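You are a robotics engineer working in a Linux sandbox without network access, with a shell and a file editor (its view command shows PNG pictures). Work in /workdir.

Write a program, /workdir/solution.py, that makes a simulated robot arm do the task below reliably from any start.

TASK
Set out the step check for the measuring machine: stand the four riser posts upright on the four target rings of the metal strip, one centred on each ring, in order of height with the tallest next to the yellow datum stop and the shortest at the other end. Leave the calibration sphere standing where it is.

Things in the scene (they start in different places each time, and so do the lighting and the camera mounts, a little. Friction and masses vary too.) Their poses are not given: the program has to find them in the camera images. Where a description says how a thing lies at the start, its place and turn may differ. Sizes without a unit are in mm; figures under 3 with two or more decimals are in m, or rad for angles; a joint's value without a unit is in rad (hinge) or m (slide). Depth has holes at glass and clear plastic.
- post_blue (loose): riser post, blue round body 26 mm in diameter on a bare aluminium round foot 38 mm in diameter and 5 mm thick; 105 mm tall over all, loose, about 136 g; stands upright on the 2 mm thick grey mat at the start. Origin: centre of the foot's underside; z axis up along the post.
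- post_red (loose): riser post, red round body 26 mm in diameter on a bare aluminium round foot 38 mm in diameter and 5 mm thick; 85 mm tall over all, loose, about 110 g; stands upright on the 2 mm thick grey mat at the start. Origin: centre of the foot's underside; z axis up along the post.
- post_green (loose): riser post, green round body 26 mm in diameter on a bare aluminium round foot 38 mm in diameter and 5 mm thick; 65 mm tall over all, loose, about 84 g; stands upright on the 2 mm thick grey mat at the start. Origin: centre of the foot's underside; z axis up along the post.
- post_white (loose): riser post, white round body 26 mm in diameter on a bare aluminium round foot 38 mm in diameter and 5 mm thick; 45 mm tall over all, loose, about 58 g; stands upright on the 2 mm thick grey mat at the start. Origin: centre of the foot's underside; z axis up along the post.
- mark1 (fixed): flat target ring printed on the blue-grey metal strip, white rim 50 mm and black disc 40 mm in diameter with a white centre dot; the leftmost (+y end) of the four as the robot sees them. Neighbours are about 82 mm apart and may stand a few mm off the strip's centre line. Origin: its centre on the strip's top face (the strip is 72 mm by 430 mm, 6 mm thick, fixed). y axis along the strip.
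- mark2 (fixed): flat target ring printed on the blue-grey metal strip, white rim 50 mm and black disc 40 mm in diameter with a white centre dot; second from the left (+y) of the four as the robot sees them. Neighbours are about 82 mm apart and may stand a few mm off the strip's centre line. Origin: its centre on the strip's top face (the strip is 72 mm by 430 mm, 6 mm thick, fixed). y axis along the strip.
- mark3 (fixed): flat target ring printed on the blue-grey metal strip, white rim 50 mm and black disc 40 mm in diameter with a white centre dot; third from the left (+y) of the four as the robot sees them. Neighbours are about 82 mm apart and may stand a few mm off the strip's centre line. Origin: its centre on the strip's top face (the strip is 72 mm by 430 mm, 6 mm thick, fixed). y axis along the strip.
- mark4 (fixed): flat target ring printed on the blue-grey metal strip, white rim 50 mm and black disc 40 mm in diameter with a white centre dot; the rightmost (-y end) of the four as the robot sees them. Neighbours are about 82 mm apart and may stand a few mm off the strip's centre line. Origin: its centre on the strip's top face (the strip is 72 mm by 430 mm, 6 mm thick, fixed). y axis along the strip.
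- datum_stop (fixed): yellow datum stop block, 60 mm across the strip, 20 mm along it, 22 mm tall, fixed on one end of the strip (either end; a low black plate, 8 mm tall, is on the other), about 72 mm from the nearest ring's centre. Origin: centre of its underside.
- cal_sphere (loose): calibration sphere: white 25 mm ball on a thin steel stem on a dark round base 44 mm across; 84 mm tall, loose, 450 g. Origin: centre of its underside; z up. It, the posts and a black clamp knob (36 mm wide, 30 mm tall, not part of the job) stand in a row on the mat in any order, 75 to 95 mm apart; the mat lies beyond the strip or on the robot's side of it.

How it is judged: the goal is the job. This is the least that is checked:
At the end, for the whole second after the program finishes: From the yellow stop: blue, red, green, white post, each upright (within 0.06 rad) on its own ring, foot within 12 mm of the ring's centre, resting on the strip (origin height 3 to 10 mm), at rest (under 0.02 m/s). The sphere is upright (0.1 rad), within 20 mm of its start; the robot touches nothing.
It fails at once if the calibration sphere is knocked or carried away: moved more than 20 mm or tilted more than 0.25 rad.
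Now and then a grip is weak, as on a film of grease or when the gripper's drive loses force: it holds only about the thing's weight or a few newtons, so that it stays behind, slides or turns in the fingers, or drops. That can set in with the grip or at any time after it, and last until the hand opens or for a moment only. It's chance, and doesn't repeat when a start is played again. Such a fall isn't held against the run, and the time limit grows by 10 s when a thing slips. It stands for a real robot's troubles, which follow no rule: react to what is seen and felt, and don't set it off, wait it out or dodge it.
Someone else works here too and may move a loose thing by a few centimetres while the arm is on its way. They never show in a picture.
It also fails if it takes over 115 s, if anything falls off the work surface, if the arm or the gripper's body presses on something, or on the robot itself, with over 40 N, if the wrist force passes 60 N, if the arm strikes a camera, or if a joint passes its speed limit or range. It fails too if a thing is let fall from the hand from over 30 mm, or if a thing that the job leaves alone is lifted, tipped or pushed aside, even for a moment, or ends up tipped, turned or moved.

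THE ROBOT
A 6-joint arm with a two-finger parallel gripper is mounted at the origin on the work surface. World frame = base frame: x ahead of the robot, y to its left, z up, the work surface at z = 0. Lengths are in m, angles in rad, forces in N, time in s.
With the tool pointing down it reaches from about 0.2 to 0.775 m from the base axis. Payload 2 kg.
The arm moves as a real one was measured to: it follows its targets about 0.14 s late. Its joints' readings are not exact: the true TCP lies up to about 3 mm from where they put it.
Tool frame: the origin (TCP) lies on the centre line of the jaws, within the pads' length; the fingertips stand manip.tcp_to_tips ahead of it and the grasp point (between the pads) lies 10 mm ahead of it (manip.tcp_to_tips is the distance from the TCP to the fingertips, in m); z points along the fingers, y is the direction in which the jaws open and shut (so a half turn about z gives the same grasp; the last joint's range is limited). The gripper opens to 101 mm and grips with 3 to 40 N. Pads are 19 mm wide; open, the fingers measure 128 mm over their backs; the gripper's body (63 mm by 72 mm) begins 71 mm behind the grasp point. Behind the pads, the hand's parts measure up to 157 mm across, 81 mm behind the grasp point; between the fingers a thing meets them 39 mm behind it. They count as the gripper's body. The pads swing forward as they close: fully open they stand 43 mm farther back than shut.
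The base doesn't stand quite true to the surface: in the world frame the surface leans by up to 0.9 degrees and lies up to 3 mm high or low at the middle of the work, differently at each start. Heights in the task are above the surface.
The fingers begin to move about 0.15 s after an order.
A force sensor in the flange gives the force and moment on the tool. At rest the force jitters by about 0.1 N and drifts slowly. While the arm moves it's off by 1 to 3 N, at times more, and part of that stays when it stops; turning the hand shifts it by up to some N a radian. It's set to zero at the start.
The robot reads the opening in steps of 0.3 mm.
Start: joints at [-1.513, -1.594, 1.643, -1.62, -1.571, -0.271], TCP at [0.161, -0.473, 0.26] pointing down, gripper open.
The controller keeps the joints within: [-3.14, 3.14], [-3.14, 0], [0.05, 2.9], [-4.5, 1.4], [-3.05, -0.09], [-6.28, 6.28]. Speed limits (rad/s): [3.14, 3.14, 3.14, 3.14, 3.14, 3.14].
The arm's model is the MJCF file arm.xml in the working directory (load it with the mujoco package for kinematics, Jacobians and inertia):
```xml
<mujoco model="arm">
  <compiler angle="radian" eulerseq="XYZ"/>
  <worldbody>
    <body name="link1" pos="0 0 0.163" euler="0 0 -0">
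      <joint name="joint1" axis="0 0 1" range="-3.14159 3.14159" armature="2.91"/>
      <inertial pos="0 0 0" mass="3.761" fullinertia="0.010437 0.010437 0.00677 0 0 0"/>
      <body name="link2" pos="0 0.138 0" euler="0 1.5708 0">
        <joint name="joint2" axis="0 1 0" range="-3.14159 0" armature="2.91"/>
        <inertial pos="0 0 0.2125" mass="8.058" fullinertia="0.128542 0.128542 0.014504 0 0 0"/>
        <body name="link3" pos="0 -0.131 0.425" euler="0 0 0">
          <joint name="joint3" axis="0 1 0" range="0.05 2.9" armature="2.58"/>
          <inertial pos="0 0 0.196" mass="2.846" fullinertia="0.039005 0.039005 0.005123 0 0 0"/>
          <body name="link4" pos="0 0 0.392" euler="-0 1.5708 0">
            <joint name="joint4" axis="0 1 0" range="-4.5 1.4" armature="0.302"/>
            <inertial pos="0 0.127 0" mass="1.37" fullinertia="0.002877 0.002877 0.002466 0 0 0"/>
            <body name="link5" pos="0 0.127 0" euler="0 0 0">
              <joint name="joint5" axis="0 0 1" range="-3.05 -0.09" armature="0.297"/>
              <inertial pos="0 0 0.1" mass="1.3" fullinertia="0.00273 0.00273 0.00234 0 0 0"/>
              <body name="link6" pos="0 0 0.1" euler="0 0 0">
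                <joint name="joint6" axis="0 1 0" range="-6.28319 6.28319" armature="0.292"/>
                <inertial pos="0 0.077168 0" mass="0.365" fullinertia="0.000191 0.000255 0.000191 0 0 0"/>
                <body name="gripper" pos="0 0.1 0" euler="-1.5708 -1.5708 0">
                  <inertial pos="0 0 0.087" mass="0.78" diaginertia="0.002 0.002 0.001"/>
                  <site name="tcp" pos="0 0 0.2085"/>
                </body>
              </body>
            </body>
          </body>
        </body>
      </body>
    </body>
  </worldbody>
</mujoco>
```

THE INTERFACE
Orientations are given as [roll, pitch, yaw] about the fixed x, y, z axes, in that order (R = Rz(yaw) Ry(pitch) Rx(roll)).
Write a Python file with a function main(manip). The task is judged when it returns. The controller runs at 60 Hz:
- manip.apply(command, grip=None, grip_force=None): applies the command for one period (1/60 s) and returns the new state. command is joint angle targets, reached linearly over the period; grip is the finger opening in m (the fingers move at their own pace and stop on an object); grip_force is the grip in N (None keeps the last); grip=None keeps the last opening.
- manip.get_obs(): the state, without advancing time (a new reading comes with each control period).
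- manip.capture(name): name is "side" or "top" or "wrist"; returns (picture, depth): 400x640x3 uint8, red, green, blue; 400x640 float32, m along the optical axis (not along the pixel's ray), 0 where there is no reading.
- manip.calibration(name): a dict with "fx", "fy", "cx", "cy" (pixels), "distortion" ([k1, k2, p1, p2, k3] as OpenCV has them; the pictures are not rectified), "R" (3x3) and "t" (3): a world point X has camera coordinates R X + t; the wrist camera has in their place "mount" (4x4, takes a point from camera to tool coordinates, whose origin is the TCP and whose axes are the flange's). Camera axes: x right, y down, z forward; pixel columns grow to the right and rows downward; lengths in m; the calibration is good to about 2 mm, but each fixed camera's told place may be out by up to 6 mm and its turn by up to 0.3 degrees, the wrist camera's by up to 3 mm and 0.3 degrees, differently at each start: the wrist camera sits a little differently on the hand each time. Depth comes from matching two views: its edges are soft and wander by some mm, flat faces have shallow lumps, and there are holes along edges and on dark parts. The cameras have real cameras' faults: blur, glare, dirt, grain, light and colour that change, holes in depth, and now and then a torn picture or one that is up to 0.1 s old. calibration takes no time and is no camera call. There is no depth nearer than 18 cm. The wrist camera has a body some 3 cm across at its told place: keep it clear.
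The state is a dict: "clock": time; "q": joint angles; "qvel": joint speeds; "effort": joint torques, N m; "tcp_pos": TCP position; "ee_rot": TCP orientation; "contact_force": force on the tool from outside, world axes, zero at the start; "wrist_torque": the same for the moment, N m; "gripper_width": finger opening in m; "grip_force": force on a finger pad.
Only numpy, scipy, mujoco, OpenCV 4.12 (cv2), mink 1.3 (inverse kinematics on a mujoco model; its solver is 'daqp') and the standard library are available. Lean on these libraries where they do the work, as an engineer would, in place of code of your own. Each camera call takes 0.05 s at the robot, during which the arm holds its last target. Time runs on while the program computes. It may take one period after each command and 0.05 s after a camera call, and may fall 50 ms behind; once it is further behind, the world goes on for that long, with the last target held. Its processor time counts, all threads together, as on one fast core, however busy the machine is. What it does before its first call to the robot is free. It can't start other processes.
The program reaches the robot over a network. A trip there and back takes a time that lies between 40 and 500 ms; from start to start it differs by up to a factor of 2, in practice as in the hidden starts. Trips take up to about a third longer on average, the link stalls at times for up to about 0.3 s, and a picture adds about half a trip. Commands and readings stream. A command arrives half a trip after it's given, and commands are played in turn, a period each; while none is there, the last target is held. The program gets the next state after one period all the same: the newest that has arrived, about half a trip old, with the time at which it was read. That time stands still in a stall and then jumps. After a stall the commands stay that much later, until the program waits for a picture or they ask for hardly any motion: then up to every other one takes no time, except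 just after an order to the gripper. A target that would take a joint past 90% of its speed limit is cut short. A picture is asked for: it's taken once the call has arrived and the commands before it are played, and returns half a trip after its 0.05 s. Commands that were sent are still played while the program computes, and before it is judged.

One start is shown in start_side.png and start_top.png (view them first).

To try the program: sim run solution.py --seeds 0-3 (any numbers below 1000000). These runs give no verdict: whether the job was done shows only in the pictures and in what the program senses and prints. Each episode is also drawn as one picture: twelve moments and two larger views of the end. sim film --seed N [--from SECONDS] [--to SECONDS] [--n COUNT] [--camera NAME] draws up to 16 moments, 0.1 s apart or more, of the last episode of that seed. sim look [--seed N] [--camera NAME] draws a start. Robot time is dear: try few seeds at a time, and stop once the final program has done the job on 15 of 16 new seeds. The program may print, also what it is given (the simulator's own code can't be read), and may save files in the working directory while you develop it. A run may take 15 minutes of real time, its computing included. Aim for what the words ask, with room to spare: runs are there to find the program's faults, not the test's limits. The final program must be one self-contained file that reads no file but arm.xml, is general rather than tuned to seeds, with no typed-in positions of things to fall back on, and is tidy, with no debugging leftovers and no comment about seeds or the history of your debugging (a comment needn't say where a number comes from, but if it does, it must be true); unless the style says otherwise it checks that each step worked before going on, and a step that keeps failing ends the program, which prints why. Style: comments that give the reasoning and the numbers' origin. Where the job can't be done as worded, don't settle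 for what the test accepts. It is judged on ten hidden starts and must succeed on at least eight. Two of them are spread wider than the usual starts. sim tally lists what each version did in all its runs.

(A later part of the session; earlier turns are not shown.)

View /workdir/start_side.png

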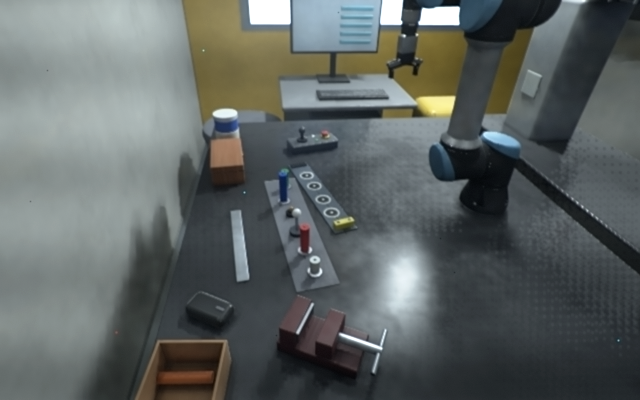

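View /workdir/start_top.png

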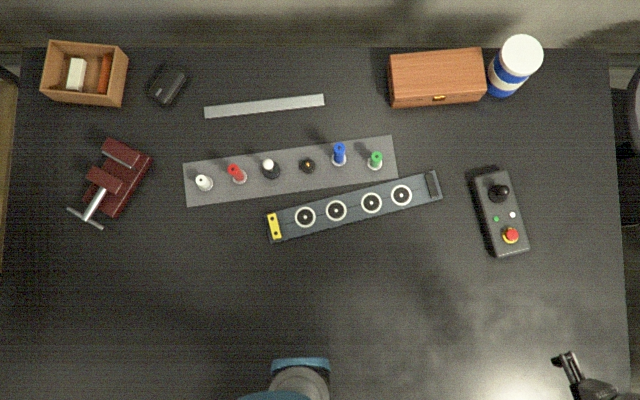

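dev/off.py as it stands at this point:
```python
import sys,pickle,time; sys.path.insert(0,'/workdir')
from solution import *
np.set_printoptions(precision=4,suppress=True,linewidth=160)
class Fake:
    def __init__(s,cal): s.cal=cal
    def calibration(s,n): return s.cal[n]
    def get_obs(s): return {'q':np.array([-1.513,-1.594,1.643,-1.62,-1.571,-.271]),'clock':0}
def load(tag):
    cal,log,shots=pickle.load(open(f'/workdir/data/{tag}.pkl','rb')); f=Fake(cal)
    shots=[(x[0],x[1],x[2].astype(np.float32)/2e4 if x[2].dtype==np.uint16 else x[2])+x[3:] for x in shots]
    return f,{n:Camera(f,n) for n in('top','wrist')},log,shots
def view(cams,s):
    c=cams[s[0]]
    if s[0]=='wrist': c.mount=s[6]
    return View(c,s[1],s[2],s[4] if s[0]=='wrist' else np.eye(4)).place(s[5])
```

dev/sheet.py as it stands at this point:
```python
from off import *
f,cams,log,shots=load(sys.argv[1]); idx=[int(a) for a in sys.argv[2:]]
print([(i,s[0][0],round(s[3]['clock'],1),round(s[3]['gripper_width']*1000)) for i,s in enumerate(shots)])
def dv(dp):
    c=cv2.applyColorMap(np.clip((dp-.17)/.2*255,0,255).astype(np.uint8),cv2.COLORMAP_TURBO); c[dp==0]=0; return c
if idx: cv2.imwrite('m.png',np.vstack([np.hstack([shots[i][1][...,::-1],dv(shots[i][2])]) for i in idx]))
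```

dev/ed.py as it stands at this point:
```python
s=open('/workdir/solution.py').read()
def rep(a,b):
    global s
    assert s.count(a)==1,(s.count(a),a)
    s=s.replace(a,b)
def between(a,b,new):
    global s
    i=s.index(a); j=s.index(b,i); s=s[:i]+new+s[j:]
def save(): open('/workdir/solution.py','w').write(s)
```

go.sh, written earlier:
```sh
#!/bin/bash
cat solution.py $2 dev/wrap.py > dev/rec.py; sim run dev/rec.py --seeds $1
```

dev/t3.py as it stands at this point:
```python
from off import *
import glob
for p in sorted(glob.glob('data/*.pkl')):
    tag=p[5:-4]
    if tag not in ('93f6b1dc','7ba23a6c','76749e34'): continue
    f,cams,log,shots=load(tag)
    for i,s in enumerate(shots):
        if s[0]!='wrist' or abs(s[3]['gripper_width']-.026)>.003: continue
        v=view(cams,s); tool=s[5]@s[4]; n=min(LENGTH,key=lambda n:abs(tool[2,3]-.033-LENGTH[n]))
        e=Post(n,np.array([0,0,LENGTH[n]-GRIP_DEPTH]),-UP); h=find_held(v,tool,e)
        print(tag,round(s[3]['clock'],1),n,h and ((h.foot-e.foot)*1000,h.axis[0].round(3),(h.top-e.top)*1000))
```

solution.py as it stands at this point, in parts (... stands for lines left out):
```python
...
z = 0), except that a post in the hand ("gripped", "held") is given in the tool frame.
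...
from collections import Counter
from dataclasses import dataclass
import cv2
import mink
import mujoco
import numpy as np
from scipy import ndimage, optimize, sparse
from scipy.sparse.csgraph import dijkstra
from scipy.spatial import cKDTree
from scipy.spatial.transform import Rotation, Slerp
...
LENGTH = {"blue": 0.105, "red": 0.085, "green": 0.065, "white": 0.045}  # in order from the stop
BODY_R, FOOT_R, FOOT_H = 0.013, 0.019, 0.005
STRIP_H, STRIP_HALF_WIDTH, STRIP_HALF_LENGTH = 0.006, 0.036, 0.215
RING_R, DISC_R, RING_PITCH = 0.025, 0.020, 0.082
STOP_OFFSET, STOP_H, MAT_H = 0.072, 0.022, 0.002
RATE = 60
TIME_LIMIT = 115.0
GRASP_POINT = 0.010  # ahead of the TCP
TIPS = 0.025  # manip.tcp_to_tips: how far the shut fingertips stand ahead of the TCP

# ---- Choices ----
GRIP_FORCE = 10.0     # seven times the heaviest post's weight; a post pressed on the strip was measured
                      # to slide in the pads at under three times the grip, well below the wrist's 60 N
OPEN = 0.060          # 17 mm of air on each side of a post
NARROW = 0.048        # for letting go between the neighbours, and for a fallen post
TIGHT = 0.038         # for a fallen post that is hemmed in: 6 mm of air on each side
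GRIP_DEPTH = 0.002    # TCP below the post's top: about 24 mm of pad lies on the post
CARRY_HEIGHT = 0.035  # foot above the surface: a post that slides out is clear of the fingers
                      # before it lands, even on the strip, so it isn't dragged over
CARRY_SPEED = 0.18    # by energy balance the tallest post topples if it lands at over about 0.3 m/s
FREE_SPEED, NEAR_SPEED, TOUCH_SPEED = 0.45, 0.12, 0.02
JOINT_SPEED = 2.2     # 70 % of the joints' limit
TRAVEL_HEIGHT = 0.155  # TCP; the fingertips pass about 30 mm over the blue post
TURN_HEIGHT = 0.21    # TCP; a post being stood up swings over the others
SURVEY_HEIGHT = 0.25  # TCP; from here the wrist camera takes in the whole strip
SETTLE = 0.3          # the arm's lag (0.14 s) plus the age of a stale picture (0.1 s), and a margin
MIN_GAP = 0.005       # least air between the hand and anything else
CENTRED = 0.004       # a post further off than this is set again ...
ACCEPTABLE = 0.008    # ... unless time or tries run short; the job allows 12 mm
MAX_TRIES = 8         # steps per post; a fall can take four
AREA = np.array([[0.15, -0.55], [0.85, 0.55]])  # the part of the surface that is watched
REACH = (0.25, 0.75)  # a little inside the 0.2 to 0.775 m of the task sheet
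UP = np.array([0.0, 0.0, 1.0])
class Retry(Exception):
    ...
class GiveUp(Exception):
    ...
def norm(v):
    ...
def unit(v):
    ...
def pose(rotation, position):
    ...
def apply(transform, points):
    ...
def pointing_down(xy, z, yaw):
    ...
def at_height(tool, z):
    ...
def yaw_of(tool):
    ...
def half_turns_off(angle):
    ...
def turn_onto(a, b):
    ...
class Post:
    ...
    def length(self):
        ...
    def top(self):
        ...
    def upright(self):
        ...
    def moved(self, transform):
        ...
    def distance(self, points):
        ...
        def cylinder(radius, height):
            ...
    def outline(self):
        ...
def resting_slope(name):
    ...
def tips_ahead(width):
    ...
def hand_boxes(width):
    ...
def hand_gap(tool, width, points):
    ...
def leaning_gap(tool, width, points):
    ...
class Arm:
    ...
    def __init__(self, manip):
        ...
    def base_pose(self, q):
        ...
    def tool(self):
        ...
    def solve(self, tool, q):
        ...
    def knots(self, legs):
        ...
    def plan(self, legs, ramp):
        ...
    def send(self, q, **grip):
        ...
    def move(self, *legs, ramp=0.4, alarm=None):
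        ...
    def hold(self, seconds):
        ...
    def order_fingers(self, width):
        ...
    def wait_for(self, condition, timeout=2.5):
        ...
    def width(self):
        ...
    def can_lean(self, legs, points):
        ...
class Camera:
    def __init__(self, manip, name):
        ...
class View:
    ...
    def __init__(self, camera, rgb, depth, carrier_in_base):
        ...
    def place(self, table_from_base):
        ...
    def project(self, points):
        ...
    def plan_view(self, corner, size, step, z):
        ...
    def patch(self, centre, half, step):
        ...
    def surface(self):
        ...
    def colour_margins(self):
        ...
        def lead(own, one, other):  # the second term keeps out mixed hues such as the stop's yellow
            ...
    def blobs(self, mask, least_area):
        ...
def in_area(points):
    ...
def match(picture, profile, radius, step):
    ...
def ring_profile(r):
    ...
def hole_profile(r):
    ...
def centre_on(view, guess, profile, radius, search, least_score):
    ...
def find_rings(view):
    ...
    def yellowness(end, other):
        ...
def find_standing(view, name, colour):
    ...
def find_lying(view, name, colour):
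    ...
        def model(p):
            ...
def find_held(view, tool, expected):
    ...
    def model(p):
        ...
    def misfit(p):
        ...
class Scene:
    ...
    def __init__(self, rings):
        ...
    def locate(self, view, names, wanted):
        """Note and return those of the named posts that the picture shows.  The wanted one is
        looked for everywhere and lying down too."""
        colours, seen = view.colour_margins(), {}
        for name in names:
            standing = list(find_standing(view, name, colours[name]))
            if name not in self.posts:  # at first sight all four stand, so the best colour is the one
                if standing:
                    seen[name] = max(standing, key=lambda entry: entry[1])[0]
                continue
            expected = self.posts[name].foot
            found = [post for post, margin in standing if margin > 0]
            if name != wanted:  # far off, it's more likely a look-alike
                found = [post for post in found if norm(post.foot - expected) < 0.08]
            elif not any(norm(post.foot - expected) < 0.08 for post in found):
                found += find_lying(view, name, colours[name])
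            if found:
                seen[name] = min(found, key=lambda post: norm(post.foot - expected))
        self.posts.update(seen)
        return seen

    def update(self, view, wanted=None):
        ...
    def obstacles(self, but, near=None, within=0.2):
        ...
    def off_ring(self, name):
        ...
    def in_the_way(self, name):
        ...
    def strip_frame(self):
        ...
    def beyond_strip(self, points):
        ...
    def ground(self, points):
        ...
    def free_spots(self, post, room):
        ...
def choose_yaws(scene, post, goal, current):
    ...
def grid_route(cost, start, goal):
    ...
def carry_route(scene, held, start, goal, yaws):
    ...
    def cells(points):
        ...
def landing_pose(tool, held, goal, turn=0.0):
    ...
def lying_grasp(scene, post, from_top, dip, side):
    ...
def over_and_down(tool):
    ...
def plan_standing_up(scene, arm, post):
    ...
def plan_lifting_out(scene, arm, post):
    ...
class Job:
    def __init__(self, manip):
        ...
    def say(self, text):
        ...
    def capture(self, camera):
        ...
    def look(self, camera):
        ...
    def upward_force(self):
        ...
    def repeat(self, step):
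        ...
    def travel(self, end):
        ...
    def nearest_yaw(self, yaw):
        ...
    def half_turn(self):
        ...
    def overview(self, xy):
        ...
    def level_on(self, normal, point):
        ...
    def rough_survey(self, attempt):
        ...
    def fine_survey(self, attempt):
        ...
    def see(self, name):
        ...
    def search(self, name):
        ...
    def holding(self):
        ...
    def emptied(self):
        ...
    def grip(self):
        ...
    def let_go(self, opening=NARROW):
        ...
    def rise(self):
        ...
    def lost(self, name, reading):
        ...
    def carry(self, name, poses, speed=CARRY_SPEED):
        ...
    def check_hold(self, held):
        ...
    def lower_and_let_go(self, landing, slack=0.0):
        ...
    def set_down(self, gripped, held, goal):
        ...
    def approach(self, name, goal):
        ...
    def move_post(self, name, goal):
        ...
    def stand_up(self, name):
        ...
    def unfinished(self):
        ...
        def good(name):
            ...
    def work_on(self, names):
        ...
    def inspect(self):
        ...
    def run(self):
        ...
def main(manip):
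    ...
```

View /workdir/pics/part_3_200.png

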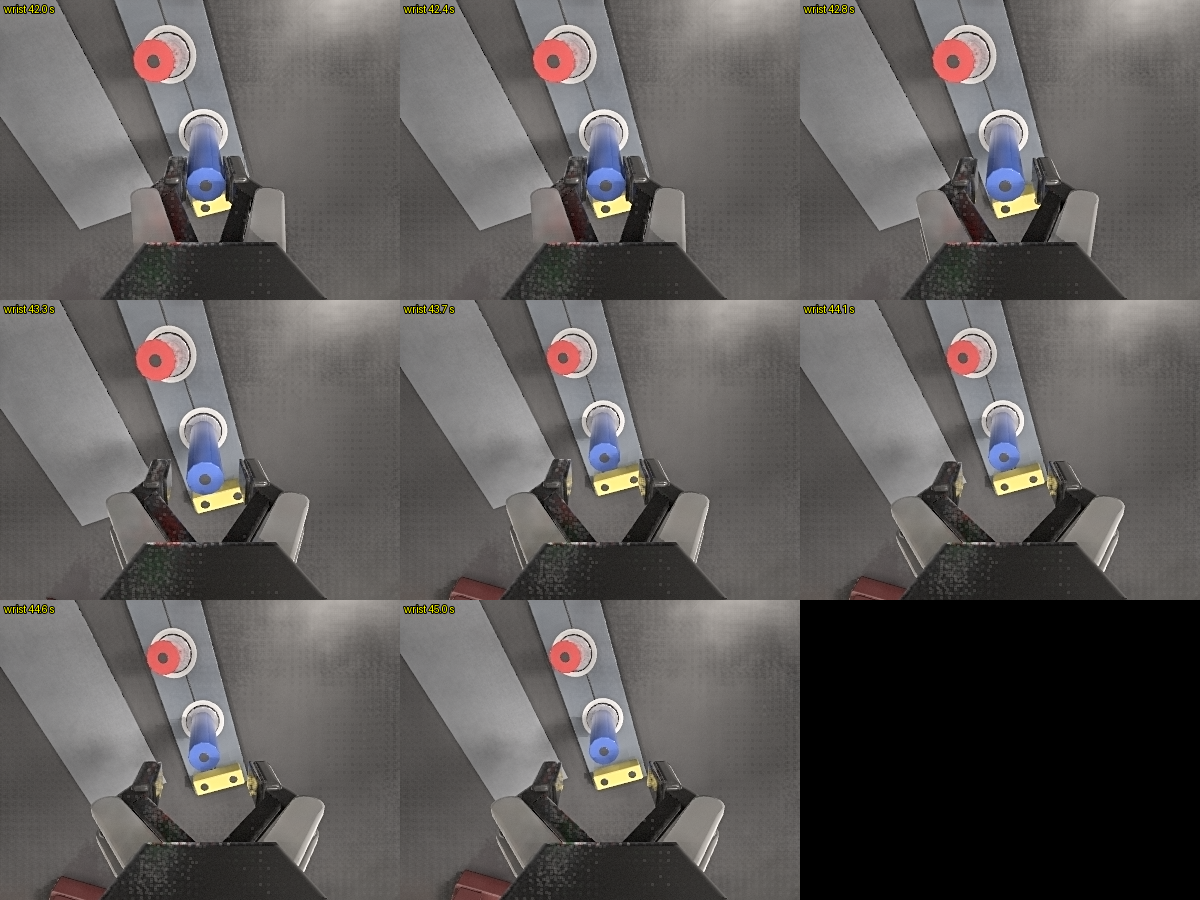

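```bash
cd /workdir; rm -f data/93f6b1dc.pkl data/afc204dd.pkl; dev/go.sh 200 | tail -8; T=$(ls -t data | head -1); cat > dev/t6.py <<'EOF'
from off import *
f,cams,log,shots=load(sys.argv[1][:-4])
for i,s in list(enumerate(shots))[-5:]:
    v=view(cams,s); name='blue'; colour=v.colour_margins()[name]; disc=np.pi*BODY_R**2
    level=np.abs(v.height-LENGTH[name]-.003)<.012; raised=v.height>.012; P=v.points[raised]
    print(i,s[3]['clock'],s[3]['gripper_width'],len(list(find_standing(v,name,colour))))
    for points,areas in [*v.blobs(level&(colour>0),.3*disc),*v.blobs(level,.3*disc)]:
        z=np.median(points[points[:,2]>np.percentile(points[:,2],80)-.003,2]); lid=points[:,2]>z-.003; top=np.r_[points[lid,:2].mean(0),z]
        apart=norm(P[:,:2]-top[:2]); boxed=(abs(apart-.03)<.006)&(P[:,2]>.025)
        print('  ',top,areas[lid].sum()/disc,np.percentile(norm(points[lid]-top),90),(v.depth[raised][boxed]**2).sum()/359**2/(2*np.pi*.03*.012),centre_on(v,top,hole_profile,.008,.006,.7),np.percentile(colour[raised][apart<.016],80))
EOF
python3 dev/t6.py $T; python3 dev/sheet.py ${T%.pkl} -4 -3 -2 >/dev/null
```

View /workdir/m.png

```text
     15.6 s  white set, 0.5 mm off its ring's centre
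     26.1 s  green set, 0.8 mm off its ring's centre
     35.1 s  red set, 0.6 mm off its ring's centre
     44.5 s  blue: it isn't where it was set down
     47.8 s  done; off centre: blue 0.5 mm, red 0.8 mm, green 0.7 mm, white 1.6 mm
    saved 95082d82
seed 200 drawn, picture: /workdir/pics/film_33_200.png
1 run
21 41.325 0.025389000000000002 0
   [0.4095 0.1543 0.117 ] 0.1040623322935792 0.010253262009712152 0.007259302 None 41.094486
   [0.4095 0.1543 0.117 ] 0.1040623322935792 0.010253262009712152 0.007259302 None 41.094486
22 44.0417 0.059985000000000004 1
   [0.4109 0.1641 0.1113] 0.8611071612314563 0.011804451285770899 0.002391565 [0.4109 0.1651 0.1113] -5.70887
23 44.5 0.059985000000000004 1
   [0.4109 0.1641 0.1113] 0.8650708825908653 0.011850163925910278 0.0039977417 [0.4109 0.1651 0.1113] -2.0124512
24 46.6417 0.059985000000000004 2
   [0.4101 0.165  0.1111] 0.8292159814376043 0.011837085753544361 0.00079584686 [0.4111 0.1655 0.1111] 12.539009
   [0.4102 0.1651 0.1112] 0.8796667093791086 0.011813201824100297 0.00079584686 [0.4112 0.1656 0.1112] 12.539009
25 47.7917 0.059985000000000004 2
   [0.4105 0.1635 0.1113] 0.8584242825661685 0.011898392542876191 0.003806761 [0.411  0.165  0.1113] 40.00162
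   [0.4105 0.1636 0.1113] 0.8877200814968097 0.011846247707694393 0.003806761 [0.411  0.1651 0.1113] 40.00162
```

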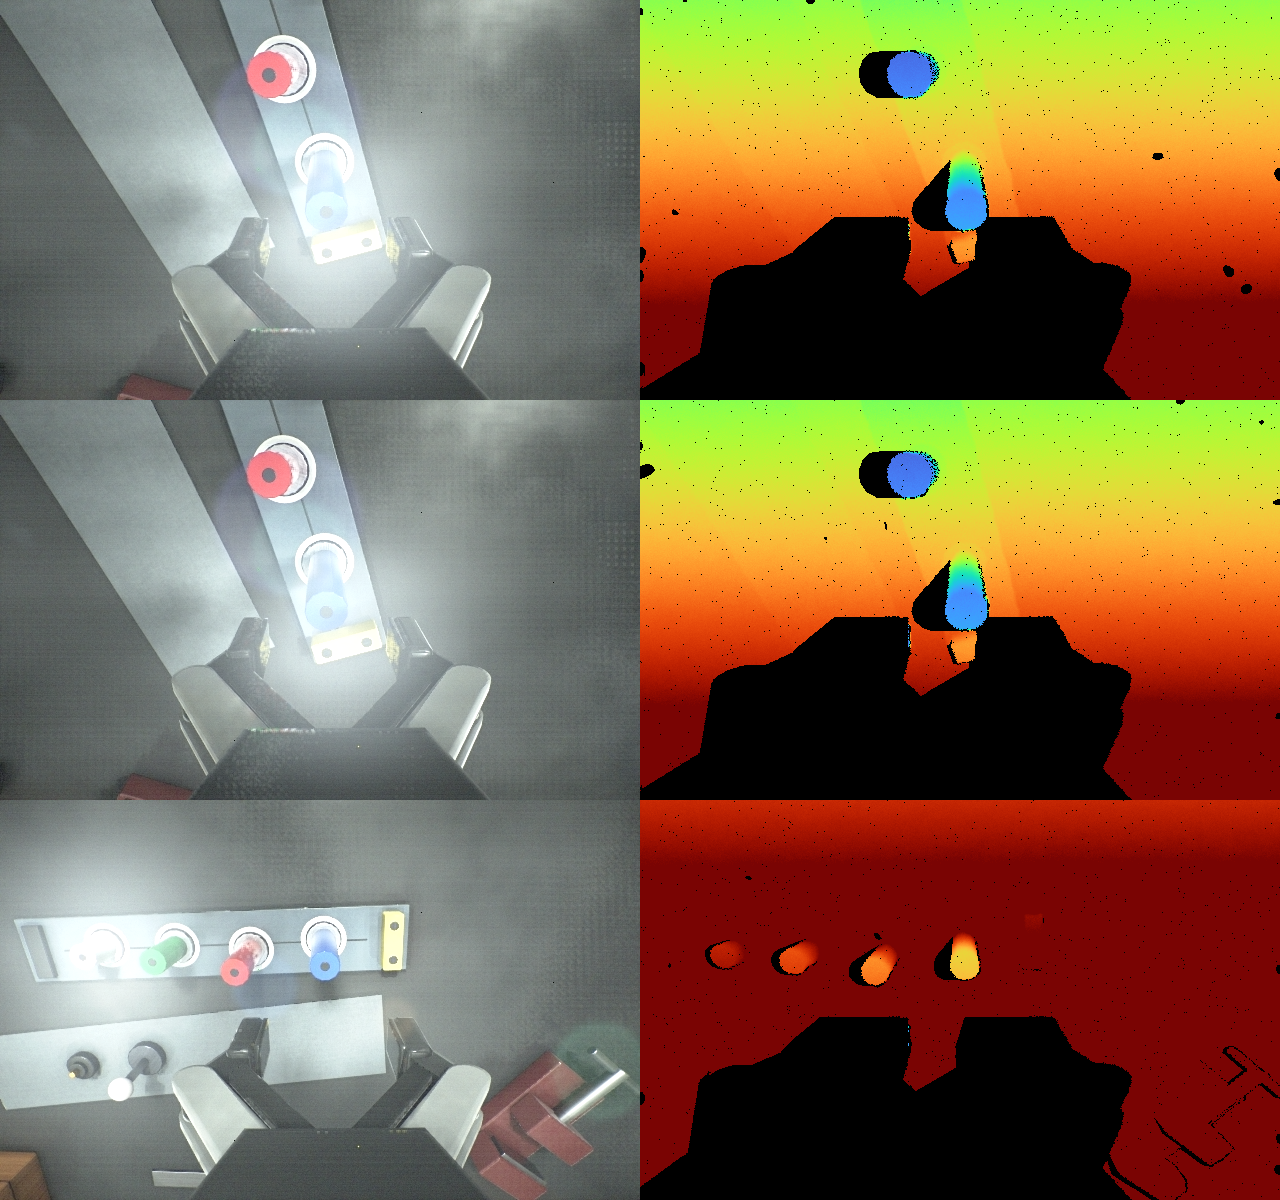

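```bash
cd /workdir; cp dev/master.py solution.py; python3 - <<'EOF'
import sys; sys.path.insert(0,'dev')
from ed import *
rep("""            found = [post for post, margin in standing if margin > 0]
""","""            # Seen from close by and right where it should be, the shape is proof enough.
            found = [post for post, margin in standing
                     if margin > 0 or (not view.coarse and norm(post.foot - expected) < 0.02)]
""")
rep("""# seven times the heaviest post's weight; a post pressed on the strip was measured
                      # to slide in the pads at under three times the grip, well below the wrist's 60 N""","""# seven times the heaviest post's weight; a post pressed down too far was measured
                      # to pass on under three times the grip, which is well below the wrist's 60 N""")
rep("topples if it lands at over about 0.3 m/s","topples if it lands going sideways at 0.3 m/s")
save()
EOF
cp solution.py dev/master.py; grep -v '#DBG' dev/master.py > solution.py; awk 'length>120{print FILENAME": "FNR}' solution.py
python3 - <<'EOF'
import sys; sys.path.insert(0,'dev')
from off import *
f,cams,log,shots=load('95082d82'); sc=Scene(np.zeros((4,3))); sc.posts['blue']=Post('blue',np.array([.411,.165,.006]),UP)
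print([sc.locate(view(cams,shots[i]),['blue'],'blue') for i in (22,23)])
EOF
sim run solution.py --seeds 300-307
```

```text
[{'blue': Post(name='blue', foot=array([0.4109, 0.1651, 0.0063]), axis=array([0., 0., 1.]))}, {'blue': Post(name='blue', foot=array([0.4109, 0.1651, 0.0063]), axis=array([0., 0., 1.]))}]
seed 300: ran (49.09 s, 0.23 s of it while the program computed)
  peaks (forces smoothed over 0.04 s; joint_speed as a share of its limit): {'wrist_N': 9.99, 'joint_speed': 0.69}
  printed:
     15.5 s  white set, 0.6 mm off its ring's centre
     24.6 s  green set, 0.4 mm off its ring's centre
     34.4 s  red set, 0.6 mm off its ring's centre
     46.0 s  blue set, 0.7 mm off its ring's centre
     47.8 s  done; off centre: blue 0.3 mm, red 0.7 mm, green 1.2 mm, white 2.3 mm
seed 301: ran (56.52 s, 0.36 s of it while the program computed)
  peaks (forces smoothed over 0.04 s; joint_speed as a share of its limit): {'wrist_N': 6.7, 'joint_speed': 0.7}
  printed:
     12.8 s  white has shifted in the fingers by 4 mm
     16.4 s  white set, 0.6 mm off its ring's centre
     27.5 s  green set, 0.4 mm off its ring's centre
     31.8 s  red: it slipped out of the fingers
     43.6 s  red set, 0.4 mm off its ring's centre
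     54.0 s  blue set, 0.4 mm off its ring's centre
     55.2 s  done; off centre: blue 1.2 mm, red 0.8 mm, green 0.2 mm, white 0.5 mm
seed 302: ran (56.73 s, 0.38 s of it while the program computed)
  peaks (forces smoothed over 0.04 s; joint_speed as a share of its limit): {'wrist_N': 10.38, 'joint_speed': 0.69}
  printed:
      9.6 s  white: it slipped out of the fingers
     22.5 s  white set, 0.3 mm off its ring's centre
     33.2 s  green set, 0.4 mm off its ring's centre
     43.7 s  red set, 0.2 mm off its ring's centre
     54.1 s  blue set, 0.1 mm off its ring's centre
     55.4 s  done; off centre: blue 1.3 mm, red 0.8 mm, green 0.5 mm, white 0.4 mm
seed 303: ran (48.98 s, 0.36 s of it while the program computed)
  peaks (forces smoothed over 0.04 s; joint_speed as a share of its limit): {'wrist_N': 9.74, 'joint_speed': 0.69}
  printed:
     16.3 s  white set, 0.7 mm off its ring's centre
     26.8 s  green set, 0.6 mm off its ring's centre
     36.7 s  red set, 0.9 mm off its ring's centre
     46.4 s  blue set, 0.3 mm off its ring's centre
     47.6 s  done; off centre: blue 1.3 mm, red 1.0 mm, green 0.3 mm, white 0.3 mm
seed 304: ran (79.2 s, 0.89 s of it while the program computed)
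  peaks (forces smoothed over 0.04 s; joint_speed as a share of its limit): {'wrist_N': 12.62, 'joint_speed': 0.7}
  printed:
     13.2 s  white has shifted in the fingers by 21 mm
     20.4 s  white set, inf mm off its ring's centre
     26.1 s  white: the fingers didn't close on the post
     37.7 s  white set, 0.8 mm off its ring's centre
     43.0 s  green: it slipped out of the fingers
     56.6 s  green set, 0.2 mm off its ring's centre
     67.3 s  red set, 0.4 mm off its ring's centre
     76.6 s  blue set, 0.5 mm off its ring's centre
     77.9 s  done; off centre: blue 0.6 mm, red 0.8 mm, green 0.4 mm, white 1.2 mm
seed 305: ran (57.1 s, 0.44 s of it while the program computed)
  peaks (forces smoothed over 0.04 s; joint_speed as a share of its limit): {'wrist_N': 9.95, 'joint_speed': 0.69}
  printed:
     16.4 s  white set, 0.4 mm off its ring's centre
     26.7 s  green set, 0.6 mm off its ring's centre
     31.5 s  red: it slipped out of the fingers
     44.2 s  red set, 0.4 mm off its ring's centre
     54.5 s  blue set, 0.4 mm off its ring's centre
     55.8 s  done; off centre: blue 1.1 mm, red 0.9 mm, green 0.5 mm, white 0.8 mm
seed 306: ran (53.08 s, 0.58 s of it while the program computed)
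  peaks (forces smoothed over 0.04 s; joint_speed as a share of its limit): {'wrist_N': 12.07, 'joint_speed': 0.7}
  printed:
     16.3 s  white set, 0.7 mm off its ring's centre
     20.9 s  green: it slipped out of the fingers
     31.9 s  green set, 0.4 mm off its ring's centre
     41.4 s  red set, 0.5 mm off its ring's centre
     50.5 s  blue set, 0.4 mm off its ring's centre
     51.8 s  done; off centre: blue 1.0 mm, red 0.8 mm, green 0.7 mm, white 1.8 mm
seed 307: ran (48.49 s, 0.42 s of it while the program computed)
  peaks (forces smoothed over 0.04 s; joint_speed as a share of its limit): {'wrist_N': 10.13, 'joint_speed': 0.7}
  printed:
     16.0 s  white set, 0.4 mm off its ring's centre
     23.4 s  green has shifted in the fingers by 5 mm
     26.8 s  green set, 0.6 mm off its ring's centre
     33.8 s  red has shifted in the fingers by 5 mm
     36.6 s  red set, 1.2 mm off its ring's centre
     45.8 s  blue set, 0.5 mm off its ring's centre
     47.2 s  done; off centre: blue 1.8 mm, red 1.0 mm, green 0.8 mm, white 1.0 mm
seed 300 drawn, picture: /workdir/pics/film_41_300.png
seed 301 drawn, picture: /workdir/pics/film_41_301.png
seed 302 drawn, picture: /workdir/pics/film_41_302.png
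seed 303 drawn, picture: /workdir/pics/film_41_303.png
seed 304 drawn, picture: /workdir/pics/film_41_304.png
seed 305 drawn, picture: /workdir/pics/film_41_305.png
seed 306 drawn, picture: /workdir/pics/film_41_306.png
seed 307 drawn, picture: /workdir/pics/film_41_307.png
8 run
```

```bash
cd /workdir; sim film --seed 304 --from 12 --to 28 --n 16 --camera wrist; cp pics/$(ls -t pics | head -1) m2.png
```

View /workdir/m2.png

```text
picture: /workdir/pics/part_4_304.png
```

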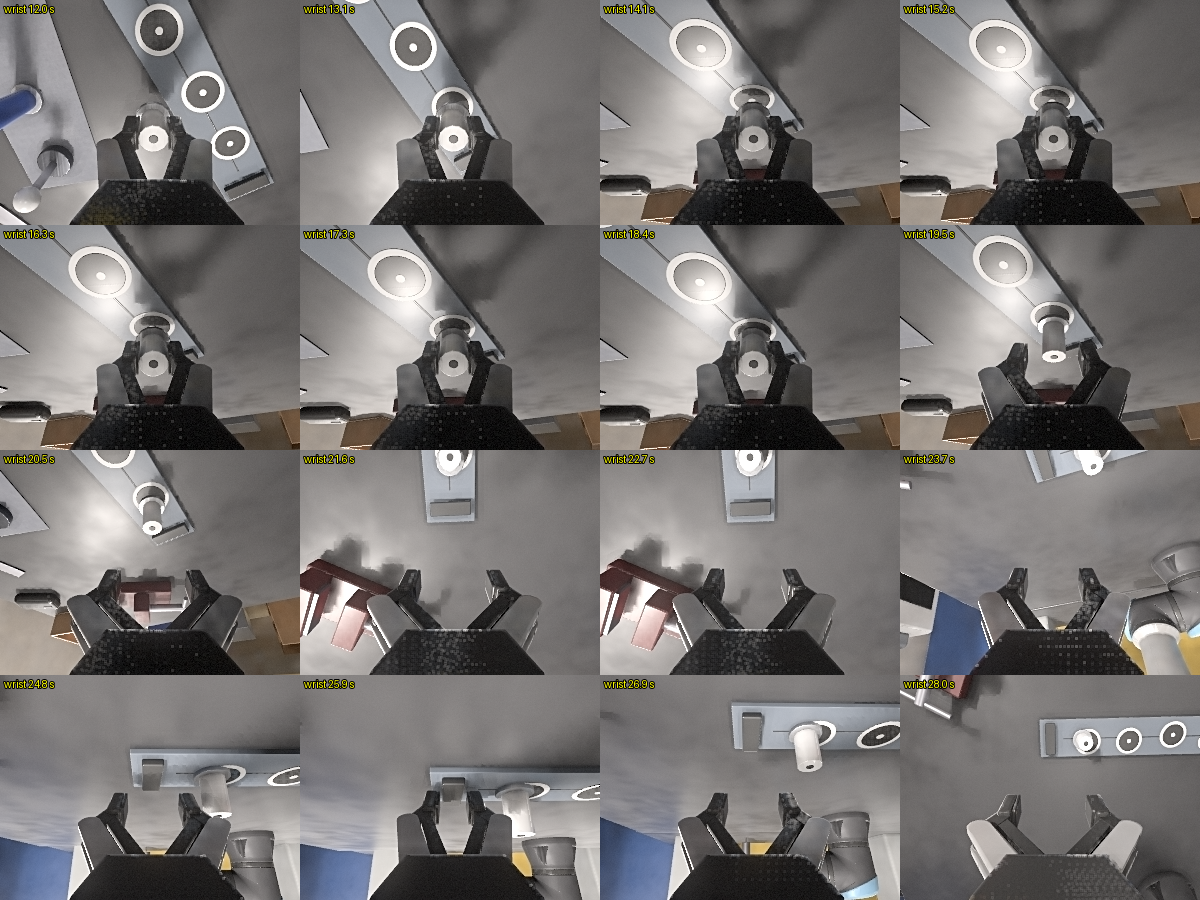

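```bash
cd /workdir; cp dev/master.py solution.py; cat > dev/h.py <<'EOF'

class TestJob(Job):
    def work_on(self,names):
        if sum(self.tries.values())>=2: raise GiveUp('enough')
        Job.work_on(self,names)
EOF
dev/go.sh 304 dev/h.py | tail -22; T=$(ls -t data | head -1);  python3 dev/sheet.py ${T%.pkl} 5 6 7 8
```

View /workdir/m.png

```text
  peaks (forces smoothed over 0.04 s; joint_speed as a share of its limit): {'wrist_N': 6.39, 'joint_speed': 0.7}
  printed:
      5.2 s  calibrated [0.8 1.9 0. ] [[0.3, -0.1, 0.0], [0.0, -0.1, 0.0], [0.0, 0.1, 0.0], [-0.5, 0.1, 0.0]] [ 1.20537831e-03  3.61056717e-03 -7.94051899e-06] [ 1.83450597e-03 -3.54969358e-03  5.20417043e-18] twist -0.0223 [[0.4287, 0.0003, 0.006], [0.4387, 0.0776, 0.006], [0.4276, 0.1616, 0.006], [0.4264, 0.2427, 0.006]]
      6.8 s  saw white [ 0.5885 -0.0218  0.0017] moved [ 1.  -0.5 -0.4]
      8.0 s  saw white [ 0.5882 -0.0221  0.0014] moved [-0.3 -0.3 -0.4]
     10.4 s  held [-0.8  0.  -0.7] [0.028 0.    0.   ] F 10.5
     10.4 s  level 0.035 n 21 yaws [-119. -119.]
     13.1 s  held [-0.7  0.  -0.4] [ 0.005 -0.     0.   ] F 10.5
     14.2 s  next 0.001 force -0.2 grip 10.5
     14.9 s  next 0.002 force 6.6 grip 11.0
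     16.7 s  white set, 0.9 mm off its ring's centre
     18.7 s  saw green [ 0.4832 -0.2536  0.0022] moved [ 2.4 -5.1  2.6]
     19.8 s  saw green [ 0.483  -0.2535  0.0022] moved [-0.2  0.1  0. ]
     22.2 s  held [-0.2  0.   0.5] [-0. -0.  0.] F 10.6
     22.2 s  level 0.035 n 31 yaws [-119. -119.]
     25.9 s  held [0.  0.  0.5] [-0.004 -0.     0.   ] F 10.6
     27.0 s  next 0.001 force 3.8 grip 10.9
     28.8 s  green set, 0.6 mm off its ring's centre
    STOPPED enough
    saved 4496335f
seed 304 drawn, picture: /workdir/pics/film_42_304.png
1 run
[(0, 't', 0.4, 101), (1, 'w', 2.9, 101), (2, 'w', 5.2, 101), (3, 'w', 6.8, 60), (4, 'w', 8.0, 60), (5, 'w', 10.4, 25), (6, 'w', 13.1, 25), (7, 'w', 16.7, 60), (8, 'w', 18.7, 60), (9, 'w', 19.8, 60), (10, 'w', 22.2, 25), (11, 'w', 25.9, 25), (12, 'w', 28.8, 60)]
```

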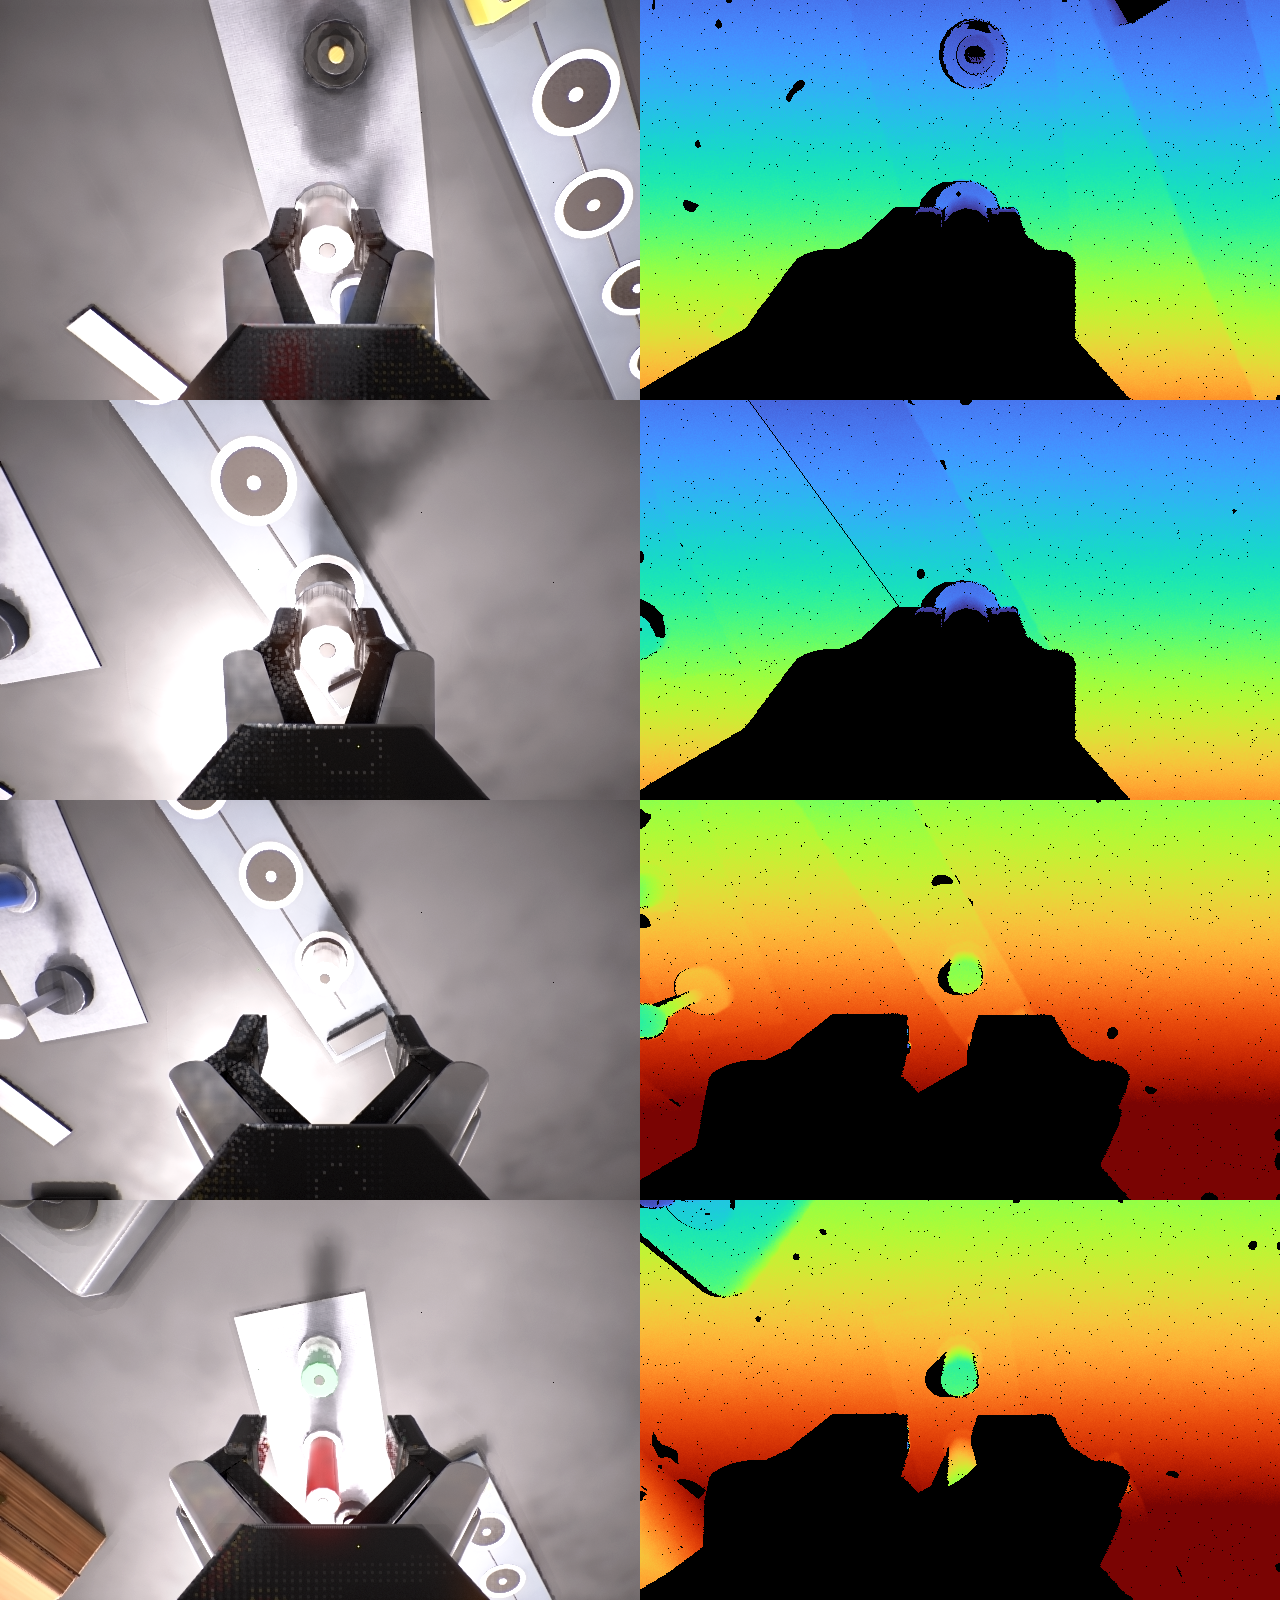

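```bash
cd /workdir; cat > dev/t7.py <<'EOF'
from off import *
import glob, solution
orig=optimize.least_squares; L=[]
def spy(*a,**k):
    r=orig(*a,**k); L.append((r.x*[1e3,1e3,1],round(r.cost*1e6/len(r.fun),3),len(r.fun))); return r
optimize.least_squares=spy
co=solution.centre_on
for p in sorted(glob.glob('data/*.pkl')):
    tag=p[5:-4]
    if 'survey' in tag or tag=='d327af89': continue
    f,cams,log,shots=load(tag)
    for i,s in enumerate(shots):
        if s[0]!='wrist' or abs(s[3]['gripper_width']-.026)>.003: continue
        tool=s[5]@s[4]; n=min(LENGTH,key=lambda n:abs(tool[2,3]-.033-LENGTH[n]))
        if n!='white' or abs(tool[2,3]-.078)>.004: continue
        v=view(cams,s); e=Post(n,np.array([0,0,LENGTH[n]-GRIP_DEPTH]),-UP)
        for hole in (1,0):
            solution.centre_on=co if hole else lambda *a:None
            L.clear(); h=find_held(v,tool,e); print(tag,i,hole,L)
EOF
python3 dev/t7.py | sed 's/array//g; s/np.float64//g' | cut -c1-170
```

```text
4496335f 5 1 [(([ 0.3408, -0.7079, -0.0275]), (0.359), 477), (([-10.7578,  20.9065,   0.6126]), (0.453), 477)]
4496335f 5 0 [(([ 0.3408, -0.7079, -0.0275]), (0.359), 477), (([-10.7578,  20.9065,   0.6126]), (0.453), 477)]
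4496335f 6 1 [(([-0.539 , -0.4872, -0.0051]), (0.478), 488), (([-8.8002, 24.9638,  0.6431]), (0.45), 488)]
4496335f 6 0 [(([-0.539 , -0.4872, -0.0051]), (0.478), 488), (([-8.8002, 24.9638,  0.6431]), (0.45), 488)]
76749e34 5 1 [(([ 0.3213,  0.0008, -0.0097]), (0.337), 499), (([-11.3265,  21.7153,   0.6515]), (0.479), 499)]
76749e34 5 0 [(([ 0.6876, -0.1184, -0.0198]), (0.337), 499), (([-7.532 , 22.6895,  0.5502]), (0.45), 499)]
76749e34 6 1 [(([-0.1805,  0.4026,  0.0123]), (0.254), 497), (([-0.1871,  0.414 ,  0.0127]), (0.254), 497)]
76749e34 6 0 [(([ 0.8537,  0.0579, -0.0165]), (0.251), 497), (([-7.9046, 22.4608,  0.5685]), (0.452), 497)]
7ba23a6c 5 1 [(([ 0.3947, -0.0295, -0.0095]), (0.209), 487), (([ 0.3947, -0.0295, -0.0095]), (0.209), 487)]
7ba23a6c 5 0 [(([ 1.2512, -0.3075, -0.033 ]), (0.207), 487), (([-7.4173, 23.2944,  0.5664]), (0.474), 487)]
7ba23a6c 6 1 [(([ 0.3529,  0.0931, -0.0017]), (0.339), 489), (([-7.9756, 23.8788,  0.6096]), (0.474), 489)]
7ba23a6c 6 0 [(([ 0.3529,  0.0931, -0.0017]), (0.339), 489), (([-7.9756, 23.8788,  0.6096]), (0.474), 489)]
95082d82 5 1 [(([-0.0556,  0.0882, -0.0035]), (0.193), 491), (([-0.0556,  0.0882, -0.0035]), (0.193), 491)]
95082d82 5 0 [(([ 0.0377,  0.0526, -0.0062]), (0.193), 491), (([-8.3837, 24.2352,  0.6154]), (0.486), 491)]
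95082d82 6 1 [(([-0.0554,  0.0971, -0.0044]), (0.378), 500), (([-12.3539,  23.2637,   0.7099]), (0.509), 500)]
95082d82 6 0 [(([ 0.2544, -0.0055, -0.0129]), (0.378), 500), (([-7.8943, 24.3121,  0.597 ]), (0.488), 500)]
af441d65 5 1 [(([-0.1479,  0.2555, -0.0023]), (0.267), 489), (([-0.1479,  0.2555, -0.0023]), (0.267), 489)]
af441d65 5 0 [(([-0.0707,  0.2288, -0.0044]), (0.267), 489), (([-8.7199, 24.0961,  0.6213]), (0.486), 489)]
af441d65 6 1 [(([-0.1638,  0.288 , -0.0044]), (0.359), 491), (([-11.9419,  22.7927,   0.6832]), (0.504), 491)]
af441d65 6 0 [(([ 0.2006,  0.1617, -0.0145]), (0.359), 491), (([-8.9579, 23.1462,  0.5989]), (0.491), 491)]
bdf78b5b 5 1 [(([ 0.2797, -0.0437, -0.0108]), (0.234), 503), (([ 0.2821, -0.0489, -0.011 ]), (0.234), 503)]
bdf78b5b 5 0 [(([-0.0524,  0.0588, -0.002 ]), (0.234), 503), (([-11.5634,  21.1022,   0.6471]), (0.488), 503)]
bdf78b5b 6 1 [(([ 0.2053,  0.1413, -0.0022]), (0.313), 499), (([ 0.2036,  0.1457, -0.0021]), (0.313), 499)]
bdf78b5b 6 0 [(([ 0.3426,  0.0997, -0.0059]), (0.313), 499), (([-7.8478, 24.129 ,  0.605 ]), (0.459), 499)]
dc841d4a 5 1 [(([ 0.153 ,  0.0136, -0.0025]), (0.291), 483), (([-10.3773,  20.0614,   0.5941]), (0.504), 483)]
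dc841d4a 5 0 [(([ 0.6998, -0.1647, -0.0175]), (0.29), 483), (([-8.7959, 20.9408,  0.5629]), (0.5), 483)]
dc841d4a 6 1 [(([-0.0321,  0.1566,  0.0064]), (0.208), 481), (([-0.0321,  0.1566,  0.0064]), (0.208), 481)]
dc841d4a 6 0 [(([ 1.3364, -0.2747, -0.0308]), (0.203), 481), (([-7.248 , 23.4645,  0.5663]), (0.496), 481)]
dc841d4a 10 1 [(([0.1519, 0.9223, 0.1068]), (0.54), 465), (([0.1519, 0.9223, 0.1068]), (0.54), 465)]
dc841d4a 10 0 [(([ 7.5871, -3.3896, -0.1019]), (0.444), 465), (([-2.0112, 25.5831,  0.5603]), (0.862), 465)]
dc841d4a 11 1 [(([0.2873, 0.6689, 0.1021]), (0.668), 473), (([ 1.7558, -1.8492,  0.0482]), (0.64), 473)]
dc841d4a 11 0 [(([-3.6842,  3.0379,  0.2201]), (0.651), 473), (([-1.2443, 27.0994,  0.5671]), (0.854), 473)]
f06e81d9 5 1 [(([-0.1143,  0.2476,  0.0068]), (0.183), 503), (([-0.1173,  0.2521,  0.0069]), (0.183), 503)]
f06e81d9 5 0 [(([ 0.3624,  0.0858, -0.0063]), (0.183), 503), (([-9.8626, 22.3751,  0.631 ]), (0.487), 503)]
f06e81d9 6 1 [(([0.2588, 0.3274, 0.0014]), (0.319), 508), (([0.2588, 0.3274, 0.0014]), (0.319), 508)]
f06e81d9 6 0 [(([ 0.6048,  0.2113, -0.0081]), (0.319), 508), (([-7.4238, 25.0461,  0.6164]), (0.474), 508)]
```

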